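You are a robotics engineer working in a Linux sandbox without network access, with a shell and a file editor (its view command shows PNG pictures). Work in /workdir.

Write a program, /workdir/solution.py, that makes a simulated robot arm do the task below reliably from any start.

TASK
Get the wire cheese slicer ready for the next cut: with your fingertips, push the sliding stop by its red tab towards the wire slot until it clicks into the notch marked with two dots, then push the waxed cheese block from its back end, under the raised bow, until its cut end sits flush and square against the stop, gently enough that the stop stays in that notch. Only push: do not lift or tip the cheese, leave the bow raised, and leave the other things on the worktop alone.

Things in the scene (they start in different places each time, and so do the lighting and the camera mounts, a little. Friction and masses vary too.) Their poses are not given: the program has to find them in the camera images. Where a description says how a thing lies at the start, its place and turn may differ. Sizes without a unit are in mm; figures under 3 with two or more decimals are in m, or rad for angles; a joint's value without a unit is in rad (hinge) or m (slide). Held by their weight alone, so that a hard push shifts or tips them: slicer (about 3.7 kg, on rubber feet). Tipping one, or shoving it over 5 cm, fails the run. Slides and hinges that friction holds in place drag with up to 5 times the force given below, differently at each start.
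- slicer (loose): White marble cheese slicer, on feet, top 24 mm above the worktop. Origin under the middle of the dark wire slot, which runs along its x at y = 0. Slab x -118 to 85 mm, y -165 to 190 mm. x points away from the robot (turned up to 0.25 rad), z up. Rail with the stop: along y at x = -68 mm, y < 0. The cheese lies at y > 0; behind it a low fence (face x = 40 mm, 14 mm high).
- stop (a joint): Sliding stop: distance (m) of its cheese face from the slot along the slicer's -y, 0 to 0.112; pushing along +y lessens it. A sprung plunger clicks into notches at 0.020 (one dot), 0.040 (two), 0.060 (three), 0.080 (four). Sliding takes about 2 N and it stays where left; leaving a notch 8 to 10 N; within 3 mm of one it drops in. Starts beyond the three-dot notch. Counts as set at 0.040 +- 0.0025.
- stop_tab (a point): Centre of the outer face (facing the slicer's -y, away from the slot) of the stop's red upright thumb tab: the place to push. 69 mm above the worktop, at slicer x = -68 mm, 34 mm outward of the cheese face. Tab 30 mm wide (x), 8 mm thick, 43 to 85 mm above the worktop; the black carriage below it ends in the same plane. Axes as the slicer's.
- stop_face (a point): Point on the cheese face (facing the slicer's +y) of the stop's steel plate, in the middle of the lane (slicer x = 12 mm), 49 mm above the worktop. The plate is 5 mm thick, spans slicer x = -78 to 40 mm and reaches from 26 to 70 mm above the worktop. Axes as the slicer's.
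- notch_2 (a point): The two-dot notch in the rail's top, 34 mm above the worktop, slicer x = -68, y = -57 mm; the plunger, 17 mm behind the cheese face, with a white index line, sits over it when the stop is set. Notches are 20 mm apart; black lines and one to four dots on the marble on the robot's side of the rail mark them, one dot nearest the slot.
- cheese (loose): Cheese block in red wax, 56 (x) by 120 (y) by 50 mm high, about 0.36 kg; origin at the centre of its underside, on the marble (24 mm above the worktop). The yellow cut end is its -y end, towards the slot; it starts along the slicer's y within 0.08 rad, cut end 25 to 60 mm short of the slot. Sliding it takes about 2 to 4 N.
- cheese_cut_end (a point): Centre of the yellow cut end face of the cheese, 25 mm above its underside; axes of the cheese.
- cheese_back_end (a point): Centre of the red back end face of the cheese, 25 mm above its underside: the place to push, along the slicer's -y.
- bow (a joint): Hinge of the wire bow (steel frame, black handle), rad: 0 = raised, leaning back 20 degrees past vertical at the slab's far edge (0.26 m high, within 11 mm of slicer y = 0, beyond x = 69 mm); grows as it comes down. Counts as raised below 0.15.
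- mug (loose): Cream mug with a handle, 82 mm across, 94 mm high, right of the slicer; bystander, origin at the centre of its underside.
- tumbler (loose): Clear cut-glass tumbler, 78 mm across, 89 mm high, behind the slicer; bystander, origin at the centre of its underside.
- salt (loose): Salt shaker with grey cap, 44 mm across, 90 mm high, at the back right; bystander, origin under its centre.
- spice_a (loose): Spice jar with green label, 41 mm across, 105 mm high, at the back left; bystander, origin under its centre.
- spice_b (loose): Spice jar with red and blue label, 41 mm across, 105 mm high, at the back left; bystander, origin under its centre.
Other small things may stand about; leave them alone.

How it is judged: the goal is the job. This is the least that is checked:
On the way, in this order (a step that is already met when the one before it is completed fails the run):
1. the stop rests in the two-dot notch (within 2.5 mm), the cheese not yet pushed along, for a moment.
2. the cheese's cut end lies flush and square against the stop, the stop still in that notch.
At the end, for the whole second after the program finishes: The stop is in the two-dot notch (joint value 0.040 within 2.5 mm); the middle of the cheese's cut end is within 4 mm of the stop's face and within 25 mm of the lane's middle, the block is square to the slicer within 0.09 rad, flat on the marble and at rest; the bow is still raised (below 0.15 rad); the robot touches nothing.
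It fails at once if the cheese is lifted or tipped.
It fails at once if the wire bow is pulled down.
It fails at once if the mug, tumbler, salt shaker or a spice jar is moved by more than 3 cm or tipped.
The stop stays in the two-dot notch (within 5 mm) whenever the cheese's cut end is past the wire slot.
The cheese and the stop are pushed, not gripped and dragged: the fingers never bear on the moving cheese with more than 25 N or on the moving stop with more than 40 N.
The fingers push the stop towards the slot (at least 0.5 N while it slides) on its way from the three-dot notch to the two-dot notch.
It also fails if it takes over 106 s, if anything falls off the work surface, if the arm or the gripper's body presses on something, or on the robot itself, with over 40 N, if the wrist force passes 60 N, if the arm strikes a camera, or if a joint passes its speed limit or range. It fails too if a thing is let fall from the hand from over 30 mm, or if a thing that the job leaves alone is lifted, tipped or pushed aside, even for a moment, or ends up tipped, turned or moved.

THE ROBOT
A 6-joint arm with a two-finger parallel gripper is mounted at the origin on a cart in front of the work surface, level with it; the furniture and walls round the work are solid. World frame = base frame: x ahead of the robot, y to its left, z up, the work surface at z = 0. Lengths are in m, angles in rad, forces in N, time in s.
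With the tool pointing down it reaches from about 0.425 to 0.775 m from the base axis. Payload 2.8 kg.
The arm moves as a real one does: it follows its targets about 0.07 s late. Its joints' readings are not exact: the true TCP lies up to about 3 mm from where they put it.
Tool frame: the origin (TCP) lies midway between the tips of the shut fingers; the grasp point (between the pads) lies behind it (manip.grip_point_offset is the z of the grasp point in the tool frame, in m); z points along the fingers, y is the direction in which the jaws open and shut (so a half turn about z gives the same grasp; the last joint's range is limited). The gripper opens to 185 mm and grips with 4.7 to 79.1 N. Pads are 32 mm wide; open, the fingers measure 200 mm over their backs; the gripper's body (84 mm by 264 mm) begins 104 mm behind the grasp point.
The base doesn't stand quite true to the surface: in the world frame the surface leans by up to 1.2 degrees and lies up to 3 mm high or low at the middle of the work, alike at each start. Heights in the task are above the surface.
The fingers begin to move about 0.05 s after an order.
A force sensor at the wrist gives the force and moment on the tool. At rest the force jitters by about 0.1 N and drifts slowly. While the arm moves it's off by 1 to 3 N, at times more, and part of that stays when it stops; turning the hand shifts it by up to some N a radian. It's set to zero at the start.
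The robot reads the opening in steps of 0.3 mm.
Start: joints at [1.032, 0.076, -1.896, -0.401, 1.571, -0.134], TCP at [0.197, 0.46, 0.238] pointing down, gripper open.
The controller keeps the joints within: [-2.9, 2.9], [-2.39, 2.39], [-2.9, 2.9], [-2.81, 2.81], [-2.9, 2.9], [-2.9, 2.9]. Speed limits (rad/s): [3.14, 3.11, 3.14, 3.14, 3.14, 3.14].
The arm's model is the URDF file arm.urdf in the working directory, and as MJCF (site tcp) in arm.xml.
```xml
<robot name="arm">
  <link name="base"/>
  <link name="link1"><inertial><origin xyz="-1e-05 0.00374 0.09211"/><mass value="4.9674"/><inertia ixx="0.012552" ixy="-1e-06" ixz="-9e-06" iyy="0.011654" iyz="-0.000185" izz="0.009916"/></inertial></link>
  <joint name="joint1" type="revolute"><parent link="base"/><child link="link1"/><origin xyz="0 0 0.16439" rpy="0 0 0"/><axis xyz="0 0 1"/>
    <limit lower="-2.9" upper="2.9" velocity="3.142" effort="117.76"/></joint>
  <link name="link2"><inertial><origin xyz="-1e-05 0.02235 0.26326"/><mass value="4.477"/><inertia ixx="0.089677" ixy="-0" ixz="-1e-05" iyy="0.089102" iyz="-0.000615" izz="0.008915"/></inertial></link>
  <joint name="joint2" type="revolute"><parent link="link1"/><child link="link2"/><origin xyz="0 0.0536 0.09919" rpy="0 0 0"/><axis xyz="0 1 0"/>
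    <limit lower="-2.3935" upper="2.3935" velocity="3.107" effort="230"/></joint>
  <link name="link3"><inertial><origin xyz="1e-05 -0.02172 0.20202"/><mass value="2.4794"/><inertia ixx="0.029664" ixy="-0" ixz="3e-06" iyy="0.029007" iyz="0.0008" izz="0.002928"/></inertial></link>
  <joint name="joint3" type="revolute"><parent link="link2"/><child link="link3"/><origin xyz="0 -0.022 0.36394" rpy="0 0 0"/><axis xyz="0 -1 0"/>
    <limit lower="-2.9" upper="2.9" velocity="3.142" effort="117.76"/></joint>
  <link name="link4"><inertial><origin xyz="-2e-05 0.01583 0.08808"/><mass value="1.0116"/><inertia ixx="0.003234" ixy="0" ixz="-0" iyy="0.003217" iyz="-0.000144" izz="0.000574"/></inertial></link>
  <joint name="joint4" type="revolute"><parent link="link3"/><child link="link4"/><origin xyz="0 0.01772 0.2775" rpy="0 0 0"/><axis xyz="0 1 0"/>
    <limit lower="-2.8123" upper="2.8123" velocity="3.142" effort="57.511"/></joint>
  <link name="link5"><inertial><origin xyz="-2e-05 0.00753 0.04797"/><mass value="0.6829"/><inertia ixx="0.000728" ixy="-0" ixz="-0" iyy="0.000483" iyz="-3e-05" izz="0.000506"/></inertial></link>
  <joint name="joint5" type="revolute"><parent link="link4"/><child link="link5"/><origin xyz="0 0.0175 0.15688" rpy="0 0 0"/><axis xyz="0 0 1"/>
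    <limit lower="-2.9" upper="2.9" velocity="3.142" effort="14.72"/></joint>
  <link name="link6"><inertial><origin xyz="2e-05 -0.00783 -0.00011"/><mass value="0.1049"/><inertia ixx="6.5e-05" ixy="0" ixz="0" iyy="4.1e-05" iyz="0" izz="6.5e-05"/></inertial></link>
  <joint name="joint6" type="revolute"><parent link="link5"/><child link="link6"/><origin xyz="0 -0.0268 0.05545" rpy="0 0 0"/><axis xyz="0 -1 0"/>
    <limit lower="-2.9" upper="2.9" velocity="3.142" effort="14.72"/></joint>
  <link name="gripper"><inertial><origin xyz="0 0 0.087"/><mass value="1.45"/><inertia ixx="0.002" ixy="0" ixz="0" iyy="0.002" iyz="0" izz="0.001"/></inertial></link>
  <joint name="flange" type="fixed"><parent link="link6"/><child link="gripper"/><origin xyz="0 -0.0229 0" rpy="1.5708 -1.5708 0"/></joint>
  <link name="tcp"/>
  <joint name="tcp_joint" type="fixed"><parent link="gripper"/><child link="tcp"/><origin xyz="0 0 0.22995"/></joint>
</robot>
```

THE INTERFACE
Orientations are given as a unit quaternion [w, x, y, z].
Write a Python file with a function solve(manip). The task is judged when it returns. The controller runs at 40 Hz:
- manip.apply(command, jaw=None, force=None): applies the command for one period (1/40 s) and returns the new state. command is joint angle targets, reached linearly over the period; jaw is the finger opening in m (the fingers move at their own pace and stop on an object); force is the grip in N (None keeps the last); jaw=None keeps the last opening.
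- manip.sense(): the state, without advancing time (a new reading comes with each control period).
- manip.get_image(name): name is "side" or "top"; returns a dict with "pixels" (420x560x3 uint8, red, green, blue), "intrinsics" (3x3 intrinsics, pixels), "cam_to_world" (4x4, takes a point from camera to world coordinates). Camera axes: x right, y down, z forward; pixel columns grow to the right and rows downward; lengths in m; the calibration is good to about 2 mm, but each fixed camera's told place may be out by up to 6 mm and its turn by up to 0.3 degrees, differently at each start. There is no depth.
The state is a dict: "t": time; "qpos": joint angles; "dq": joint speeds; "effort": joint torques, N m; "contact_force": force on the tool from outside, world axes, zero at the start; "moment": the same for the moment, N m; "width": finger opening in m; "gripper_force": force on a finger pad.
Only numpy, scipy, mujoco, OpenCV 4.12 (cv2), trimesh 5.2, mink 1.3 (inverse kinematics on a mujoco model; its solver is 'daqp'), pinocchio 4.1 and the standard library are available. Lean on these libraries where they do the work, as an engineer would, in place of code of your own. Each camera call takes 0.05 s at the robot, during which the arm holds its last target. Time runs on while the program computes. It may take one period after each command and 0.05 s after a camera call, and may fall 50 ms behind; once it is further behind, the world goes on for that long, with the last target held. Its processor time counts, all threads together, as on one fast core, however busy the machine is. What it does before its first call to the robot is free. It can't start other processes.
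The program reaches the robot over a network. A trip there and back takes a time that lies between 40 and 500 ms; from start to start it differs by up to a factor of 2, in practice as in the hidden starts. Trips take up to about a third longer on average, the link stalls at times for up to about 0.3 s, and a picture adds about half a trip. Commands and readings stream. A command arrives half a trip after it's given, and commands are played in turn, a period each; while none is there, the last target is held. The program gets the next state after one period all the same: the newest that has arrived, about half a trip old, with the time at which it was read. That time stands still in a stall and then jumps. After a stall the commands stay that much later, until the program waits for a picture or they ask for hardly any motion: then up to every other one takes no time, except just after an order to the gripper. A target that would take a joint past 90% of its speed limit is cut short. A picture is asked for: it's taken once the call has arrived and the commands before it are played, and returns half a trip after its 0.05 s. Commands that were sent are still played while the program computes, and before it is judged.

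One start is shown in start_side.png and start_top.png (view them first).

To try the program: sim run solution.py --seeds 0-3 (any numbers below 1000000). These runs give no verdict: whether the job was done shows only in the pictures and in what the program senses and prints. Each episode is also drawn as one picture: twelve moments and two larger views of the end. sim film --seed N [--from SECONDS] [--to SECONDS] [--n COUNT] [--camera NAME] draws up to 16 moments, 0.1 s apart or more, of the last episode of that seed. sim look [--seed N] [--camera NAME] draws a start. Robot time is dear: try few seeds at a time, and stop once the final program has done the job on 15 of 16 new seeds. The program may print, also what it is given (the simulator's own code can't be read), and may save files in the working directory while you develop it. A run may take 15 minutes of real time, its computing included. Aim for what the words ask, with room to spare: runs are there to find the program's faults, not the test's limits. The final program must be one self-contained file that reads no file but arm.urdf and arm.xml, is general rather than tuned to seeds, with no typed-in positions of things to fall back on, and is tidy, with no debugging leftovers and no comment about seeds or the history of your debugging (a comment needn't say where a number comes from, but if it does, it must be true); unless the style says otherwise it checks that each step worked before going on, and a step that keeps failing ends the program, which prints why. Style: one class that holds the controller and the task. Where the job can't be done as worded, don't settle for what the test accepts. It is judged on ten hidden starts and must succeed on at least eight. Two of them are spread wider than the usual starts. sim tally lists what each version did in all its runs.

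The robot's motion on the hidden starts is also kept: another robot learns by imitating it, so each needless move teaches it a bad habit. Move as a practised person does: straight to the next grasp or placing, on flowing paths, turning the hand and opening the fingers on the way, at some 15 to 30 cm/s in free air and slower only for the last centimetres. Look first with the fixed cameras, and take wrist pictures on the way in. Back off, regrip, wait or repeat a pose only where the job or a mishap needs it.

View /workdir/start_side.png

View /workdir/start_top.png

```bash
cd /workdir; ls -la; cat arm.xml; sim --help; nproc
```

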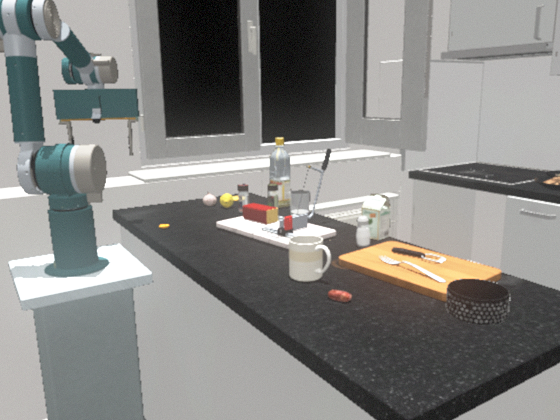

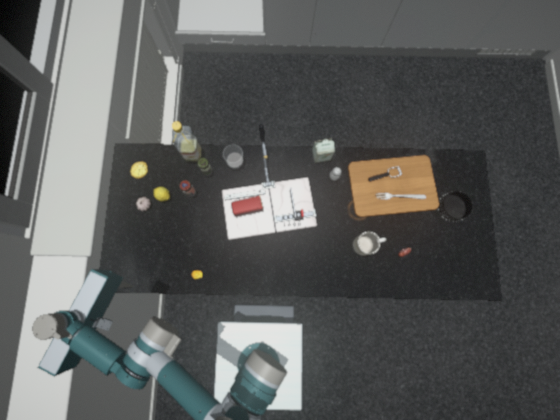

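```text
total 684
drwxr-xr-x  3 agent agent   4096 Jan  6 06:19 .
drwxr-xr-x 23 root  root    4096 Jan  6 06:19 ..
-rw-r--r--  1 agent agent   3038 Jan  1  1970 arm.urdf
-rw-r--r--  1 agent agent   2077 Jan  1  1970 arm.xml
drwxr-xr-x  2 agent agent   4096 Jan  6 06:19 pics
-rw-r--r--  1 agent agent 374879 Jan  1  1970 start_side.png
-rw-r--r--  1 agent agent 301252 Jan  1  1970 start_top.png
<mujoco model="arm">
  <compiler angle="radian" eulerseq="XYZ"/>
  <worldbody>
    <body name="link1" pos="0 0 0.16439" euler="0 0 0">
      <joint name="joint1" axis="0 0 1" range="-2.9 2.9" armature="2.72"/>
      <inertial pos="-1e-05 0.00374 0.09211" mass="4.9674" fullinertia="0.012552 0.011654 0.009916 -1e-06 -9e-06 -0.000185"/>
      <body name="link2" pos="0 0.0536 0.09919" euler="0 0 0">
        <joint name="joint2" axis="0 1 0" range="-2.3935 2.3935" armature="7.1"/>
        <inertial pos="-1e-05 0.02235 0.26326" mass="4.477" fullinertia="0.089677 0.089102 0.008915 -0 -1e-05 -0.000615"/>
        <body name="link3" pos="0 -0.022 0.36394" euler="0 0 0">
          <joint name="joint3" axis="0 -1 0" range="-2.9 2.9" armature="2.46"/>
          <inertial pos="1e-05 -0.02172 0.20202" mass="2.4794" fullinertia="0.029664 0.029007 0.002928 -0 3e-06 0.0008"/>
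          <body name="link4" pos="0 0.01772 0.2775" euler="0 0 0">
            <joint name="joint4" axis="0 1 0" range="-2.8123 2.8123" armature="0.282"/>
            <inertial pos="-2e-05 0.01583 0.08808" mass="1.0116" fullinertia="0.003234 0.003217 0.000574 0 -0 -0.000144"/>
            <body name="link5" pos="0 0.0175 0.15688" euler="0 0 0">
              <joint name="joint5" axis="0 0 1" range="-2.9 2.9" armature="0.105"/>
              <inertial pos="-2e-05 0.00753 0.04797" mass="0.6829" fullinertia="0.000728 0.000483 0.000506 -0 -0 -3e-05"/>
              <body name="link6" pos="0 -0.0268 0.05545" euler="0 0 0">
                <joint name="joint6" axis="0 -1 0" range="-2.9 2.9" armature="0.0966"/>
                <inertial pos="2e-05 -0.00783 -0.00011" mass="0.1049" fullinertia="6.5e-05 4.1e-05 6.5e-05 0 0 0"/>
                <body name="gripper" pos="0 -0.0229 0" euler="1.5708 -1.5708 0">
                  <inertial pos="0 0 0.087" mass="1.45" diaginertia="0.002 0.002 0.001"/>
                  <site name="tcp" pos="0 0 0.22995"/>
                </body>
              </body>
            </body>
          </body>
        </body>
      </body>
    </body>
  </worldbody>
</mujoco>usage: sim [-h] {run,look,film,tally} ...

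positional arguments:
  {run,look,film,tally}

options:
  -h, --help            show this help message and exit
4
```

```bash
cd /workdir; for c in run look film tally; do sim $c --help; done; cat arm.urdf | tail -20; ls pics; python -c "
import cv2
for n,b in (('top',(200,110,340,260)),('side',(200,130,360,290))):
    im=cv2.imread(f'start_{n}.png'); print(im.shape)
    c=im[b[1]:b[3],b[0]:b[2]]
    cv2.imwrite(f'/tmp/{n}.png',cv2.resize(c,None,fx=7,fy=7,interpolation=cv2.INTER_CUBIC))
"
```

View /tmp/top.png

View /tmp/side.png

```text
usage: sim run [-h] [--seeds SEEDS] [--film] program

positional arguments:
  program

options:
  -h, --help     show this help message and exit
  --seeds SEEDS
  --film
usage: sim look [-h] [--seed SEED] [--camera CAMERA]

options:
  -h, --help       show this help message and exit
  --seed SEED
  --camera CAMERA
usage: sim film [-h] [--seed SEED] [--from START] [--to STOP] [--n N]
                [--camera CAMERA]

options:
  -h, --help       show this help message and exit
  --seed SEED
  --from START
  --to STOP
  --n N
  --camera CAMERA
usage: sim tally [-h] [program]

positional arguments:
  program

options:
  -h, --help  show this help message and exit
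  <link name="link2"><inertial><origin xyz="-1e-05 0.02235 0.26326"/><mass value="4.477"/><inertia ixx="0.089677" ixy="-0" ixz="-1e-05" iyy="0.089102" iyz="-0.000615" izz="0.008915"/></inertial></link>
  <joint name="joint2" type="revolute"><parent link="link1"/><child link="link2"/><origin xyz="0 0.0536 0.09919" rpy="0 0 0"/><axis xyz="0 1 0"/>
    <limit lower="-2.3935" upper="2.3935" velocity="3.107" effort="230"/></joint>
  <link name="link3"><inertial><origin xyz="1e-05 -0.02172 0.20202"/><mass value="2.4794"/><inertia ixx="0.029664" ixy="-0" ixz="3e-06" iyy="0.029007" iyz="0.0008" izz="0.002928"/></inertial></link>
  <joint name="joint3" type="revolute"><parent link="link2"/><child link="link3"/><origin xyz="0 -0.022 0.36394" rpy="0 0 0"/><axis xyz="0 -1 0"/>
    <limit lower="-2.9" upper="2.9" velocity="3.142" effort="117.76"/></joint>
  <link name="link4"><inertial><origin xyz="-2e-05 0.01583 0.08808"/><mass value="1.0116"/><inertia ixx="0.003234" ixy="0" ixz="-0" iyy="0.003217" iyz="-0.000144" izz="0.000574"/></inertial></link>
  <joint name="joint4" type="revolute"><parent link="link3"/><child link="link4"/><origin xyz="0 0.01772 0.2775" rpy="0 0 0"/><axis xyz="0 1 0"/>
    <limit lower="-2.8123" upper="2.8123" velocity="3.142" effort="57.511"/></joint>
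  <link name="link5"><inertial><origin xyz="-2e-05 0.00753 0.04797"/><mass value="0.6829"/><inertia ixx="0.000728" ixy="-0" ixz="-0" iyy="0.000483" iyz="-3e-05" izz="0.000506"/></inertial></link>
  <joint name="joint5" type="revolute"><parent link="link4"/><child link="link5"/><origin xyz="0 0.0175 0.15688" rpy="0 0 0"/><axis xyz="0 0 1"/>
    <limit lower="-2.9" upper="2.9" velocity="3.142" effort="14.72"/></joint>
  <link name="link6"><inertial><origin xyz="2e-05 -0.00783 -0.00011"/><mass value="0.1049"/><inertia ixx="6.5e-05" ixy="0" ixz="0" iyy="4.1e-05" iyz="0" izz="6.5e-05"/></inertial></link>
  <joint name="joint6" type="revolute"><parent link="link5"/><child link="link6"/><origin xyz="0 -0.0268 0.05545" rpy="0 0 0"/><axis xyz="0 -1 0"/>
    <limit lower="-2.9" upper="2.9" velocity="3.142" effort="14.72"/></joint>
  <link name="gripper"><inertial><origin xyz="0 0 0.087"/><mass value="1.45"/><inertia ixx="0.002" ixy="0" ixz="0" iyy="0.002" iyz="0" izz="0.001"/></inertial></link>
  <joint name="flange" type="fixed"><parent link="link6"/><child link="gripper"/><origin xyz="0 -0.0229 0" rpy="1.5708 -1.5708 0"/></joint>
  <link name="tcp"/>
  <joint name="tcp_joint" type="fixed"><parent link="gripper"/><child link="tcp"/><origin xyz="0 0 0.22995"/></joint>
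</robot>(420, 560, 3)
(420, 560, 3)
```

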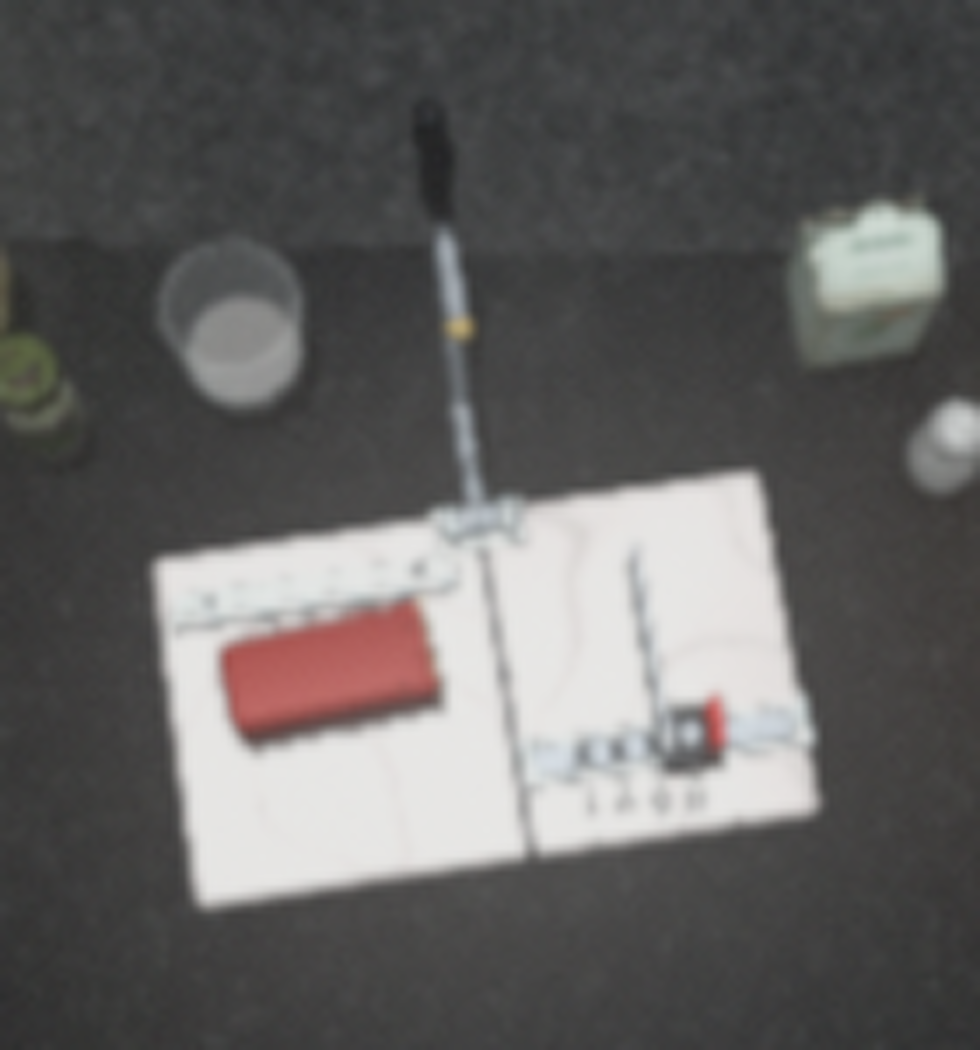

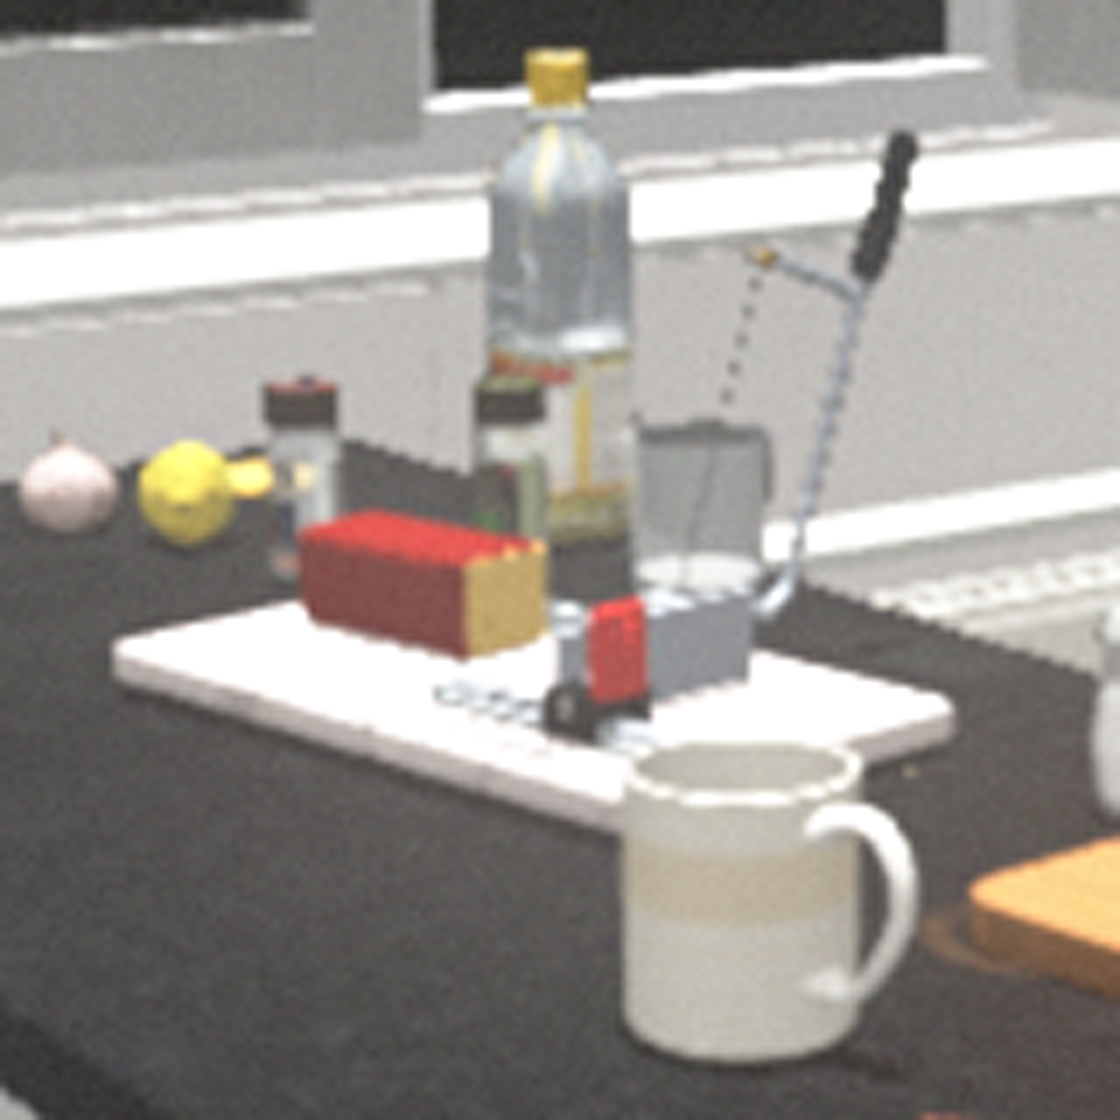

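```bash
cd /workdir; mkdir -p data; cat > cap.py <<'E'
import numpy as np, pickle, time, os
def solve(manip):
    s=manip.sense(); print(s, manip.grip_point_offset, [a for a in dir(manip) if a[0]!='_'])
    out={}
    for n in ('top','side'):
        out[n]=manip.get_image(n); print(n, manip.sense()['t'])
    k=len(os.listdir('data'))
    pickle.dump(out,open(f'data/c{time.time():.2f}.pkl','wb'))
    print(out['top']['intrinsics'],out['top']['cam_to_world'],out['side']['intrinsics'],out['side']['cam_to_world'])
E
time sim run cap.py --seeds 0-3; ls data pics; sim look --seed 10
```

```text
seed 0: ran (2.11 s)
  peaks (forces smoothed over 0.04 s; joint_speed as a share of its limit): {'wrist_N': 0.15, 'joint_speed': 0.0}
  printed:
    {'t': 0.0, 'qpos': array([ 1.03198298,  0.07675202, -1.89643395, -0.40047088,  1.57079436,
           -0.1340208 ]), 'dq': array([ 1.04280794e-03, -8.07126872e-04, -2.32160641e-03, -1.16194548e-03,
           -1.62852551e-03, -1.28746646e-05]), 'effort': array([ 2.48193916e-01, -2.07188294e+01,  2.36718735e+01, -5.39656639e+00,
            1.72980403e-02,  3.85884092e-03]), 'contact_force': array([0., 0., 0.]), 'moment': array([-3.66622527e-05, -5.15849608e-04,  3.12042793e-04]), 'gripper_force': 0.0, 'width': 0.184667} -0.0115 ['Unreachable', 'apply', 'get_image', 'grip_point_offset', 'sense']
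    top 0.2667
    side 0.675
    [[346.62791535   0.         271.34950744]
     [  0.         346.62791535 208.72253245]
     [  0.           0.           1.        ]] [[-4.58466196e-03 -9.76821355e-01  2.14007059e-01  3.10089860e-01]
     [-9.99989463e-01  4.42808053e-03 -1.21103497e-03 -3.48412211e-02]
     [ 2.35324332e-04 -2.14010356e-01 -9.76831363e-01  1.35507890e+00]
     [ 0.00000000e+00  0.00000000e+00  0.00000000e+00  1.00000000e+00]] [[500.57859545   0.         282.95184519]
     [  0.         500.57859545 209.10040701]
     [  0.           0.           1.        ]] [[ 0.8462186  -0.13015166  0.51669588 -0.22948485]
     [-0.53267446 -0.18276842  0.82634958 -1.35029997]
     [-0.01311507 -0.97450308 -0.2239905   0.4208124 ]
     [ 0.          0.          0.          1.        ]]
seed 1: ran (2.06 s)
  peaks (forces smoothed over 0.04 s; joint_speed as a share of its limit): {'wrist_N': 0.15, 'joint_speed': 0.0}
  printed:
    {'t': 0.0, 'qpos': array([ 1.03199254,  0.07676078, -1.89644728, -0.4004804 ,  1.57079706,
           -0.13399551]), 'dq': array([-0.00041605,  0.00022127, -0.00201046, -0.00037174,  0.00243103,
            0.00182787]), 'effort': array([ 2.50192170e-01, -2.07309128e+01,  2.36764342e+01, -5.39519793e+00,
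            2.74806959e-02,  8.75401574e-03]), 'contact_force': array([0., 0., 0.]), 'moment': array([0.00597899, 0.00398576, 0.00225295]), 'gripper_force': 0.0, 'width': 0.184667} -0.0115 ['Unreachable', 'apply', 'get_image', 'grip_point_offset', 'sense']
    top 0.2667
    side 0.6167
    [[346.62791535   0.         271.34950744]
     [  0.         346.62791535 208.72253245]
     [  0.           0.           1.        ]] [[-0.01905    -0.98159609  0.19001634  0.30991914]
     [-0.99981567  0.01824804 -0.00596944 -0.04552864]
     [ 0.00239215 -0.19009504 -0.98176278  1.35058527]
     [ 0.          0.          0.          1.        ]] [[500.57859545   0.         282.95184519]
     [  0.         500.57859545 209.10040701]
     [  0.           0.           1.        ]] [[ 8.50127019e-01 -1.32884625e-01  5.09534814e-01 -2.12178009e-01]
     [-5.26577514e-01 -2.13769632e-01  8.22811441e-01 -1.34532483e+00]
     [-4.15920377e-04 -9.67803813e-01 -2.51705396e-01  4.44224663e-01]
     [ 0.00000000e+00  0.00000000e+00  0.00000000e+00  1.00000000e+00]]
seed 2: ran (2.33 s)
  peaks (forces smoothed over 0.04 s; joint_speed as a share of its limit): {'wrist_N': 0.15, 'joint_speed': 0.0}
  printed:
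    {'t': 0.0, 'qpos': array([ 1.03200541,  0.07676111, -1.89644113, -0.40047177,  1.57078666,
           -0.13398784]), 'dq': array([-0.00067913, -0.00109588,  0.00113258,  0.00047723,  0.00140882,
           -0.0015641 ]), 'effort': array([ 2.48227019e-01, -2.07390355e+01,  2.36715134e+01, -5.39675009e+00,
            1.81341729e-02, -6.46477145e-03]), 'contact_force': array([0., 0., 0.]), 'moment': array([-9.17842844e-05,  8.68616662e-04,  6.55018137e-04]), 'gripper_force': 0.0, 'width': 0.184667} -0.0115 ['Unreachable', 'apply', 'get_image', 'grip_point_offset', 'sense']
    top 0.3583
    side 0.875
    [[346.62791535   0.         271.34950744]
     [  0.         346.62791535 208.72253245]
     [  0.           0.           1.        ]] [[-0.02880296 -0.97747179  0.20909158  0.29585087]
     [-0.99953871  0.0301798   0.00339677 -0.05307354]
     [-0.00963059 -0.20889729 -0.97789016  1.37928466]
     [ 0.          0.          0.          1.        ]] [[500.57859545   0.         282.95184519]
     [  0.         500.57859545 209.10040701]
     [  0.           0.           1.        ]] [[ 0.85384867 -0.12305631  0.50576634 -0.20704121]
     [-0.52044221 -0.18488769  0.83364048 -1.35037403]
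     [-0.00907475 -0.97502497 -0.22190981  0.43936854]
     [ 0.          0.          0.          1.        ]]
seed 3: ran (2.05 s)
  peaks (forces smoothed over 0.04 s; joint_speed as a share of its limit): {'wrist_N': 0.15, 'joint_speed': 0.0}
  printed:
    {'t': 0.0, 'qpos': array([ 1.03199614,  0.07675939, -1.89645068, -0.40047286,  1.57080993,
           -0.13400055]), 'dq': array([-1.02655721e-03,  9.03441779e-04,  2.19086486e-05,  8.97170485e-04,
           -2.86233543e-04, -1.06868318e-03]), 'effort': array([ 2.40514573e-01, -2.07526823e+01,  2.36694375e+01, -5.38641203e+00,
            2.24825185e-02, -1.14851803e-03]), 'contact_force': array([0., 0., 0.]), 'moment': array([-0.00470693,  0.00073723,  0.00358821]), 'gripper_force': 0.0, 'width': 0.184667} -0.0115 ['Unreachable', 'apply', 'get_image', 'grip_point_offset', 'sense']
    top 0.2667
    side 0.6333
    [[346.62791535   0.         271.34950744]
     [  0.         346.62791535 208.72253245]
     [  0.           0.           1.        ]] [[-0.01222693 -0.98034743  0.19689954  0.31116019]
     [-0.99990732  0.01316663  0.00346409 -0.05349614]
     [-0.00598851 -0.19683893 -0.98041755  1.37438185]
     [ 0.          0.          0.          1.        ]] [[500.57859545   0.         282.95184519]
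     [  0.         500.57859545 209.10040701]
     [  0.           0.           1.        ]] [[ 0.85283793 -0.09189422  0.51402619 -0.23004793]
     [-0.52065204 -0.22479298  0.82364408 -1.35282833]
     [ 0.03986135 -0.97006369 -0.23955689  0.43579116]
     [ 0.          0.          0.          1.        ]]
4 run
data:
c1799216420.77.pkl
c1799216420.84.pkl
c1799216420.85.pkl
c1799216420.94.pkl

pics:
picture: /workdir/pics/look_1.png

real	0m7.736s
user	0m0.030s
sys	0m0.012s
```

```bash
cd /workdir; sim run cap.py --seeds 4-15 | grep -E "^seed|top|side"; ls -R pics | head; cat > /tmp/mont.py <<'E'
import pickle,glob,cv2,numpy as np
fs=sorted(glob.glob('/workdir/data/c*.pkl'))
for n,b,s in (('top',(170,110,400,280),2),('side',(190,140,420,310),2)):
    ims=[cv2.resize(pickle.load(open(f,'rb'))[n]['pixels'][b[1]:b[3],b[0]:b[2],::-1],None,fx=s,fy=s,interpolation=cv2.INTER_CUBIC) for f in fs[:16]]
    cv2.imwrite(f'/tmp/m_{n}.png',np.vstack([np.hstack(ims[i:i+4]) for i in range(0,16,4)]))
E
python /tmp/mont.py
```

View /tmp/m_top.png

View /tmp/m_side.png

View /workdir/pics/look_1.png

```text
seed 4: ran (2.33 s)
    top 0.3833
    side 0.8417
seed 5: ran (2.34 s)
    top 0.475
    side 0.9083
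seed 6: ran (2.46 s)
    top 0.4083
    side 0.95
seed 7: ran (2.15 s)
    top 0.2917
    side 0.725
seed 8: ran (2.16 s)
    top 0.3167
    side 0.725
seed 9: ran (1.98 s)
    top 0.2333
    side 0.5917
seed 10: ran (2.23 s)
    top 0.3417
    side 0.7917
seed 11: ran (2.35 s)
    top 0.3917
    side 0.8833
seed 12: ran (2.36 s)
    top 0.325
    side 0.9
seed 13: ran (2.43 s)
    top 0.35
    side 0.9667
seed 14: ran (2.34 s)
    top 0.375
    side 0.8917
seed 15: ran (2.06 s)
    top 0.3
    side 0.65
pics:
look_1.png
```

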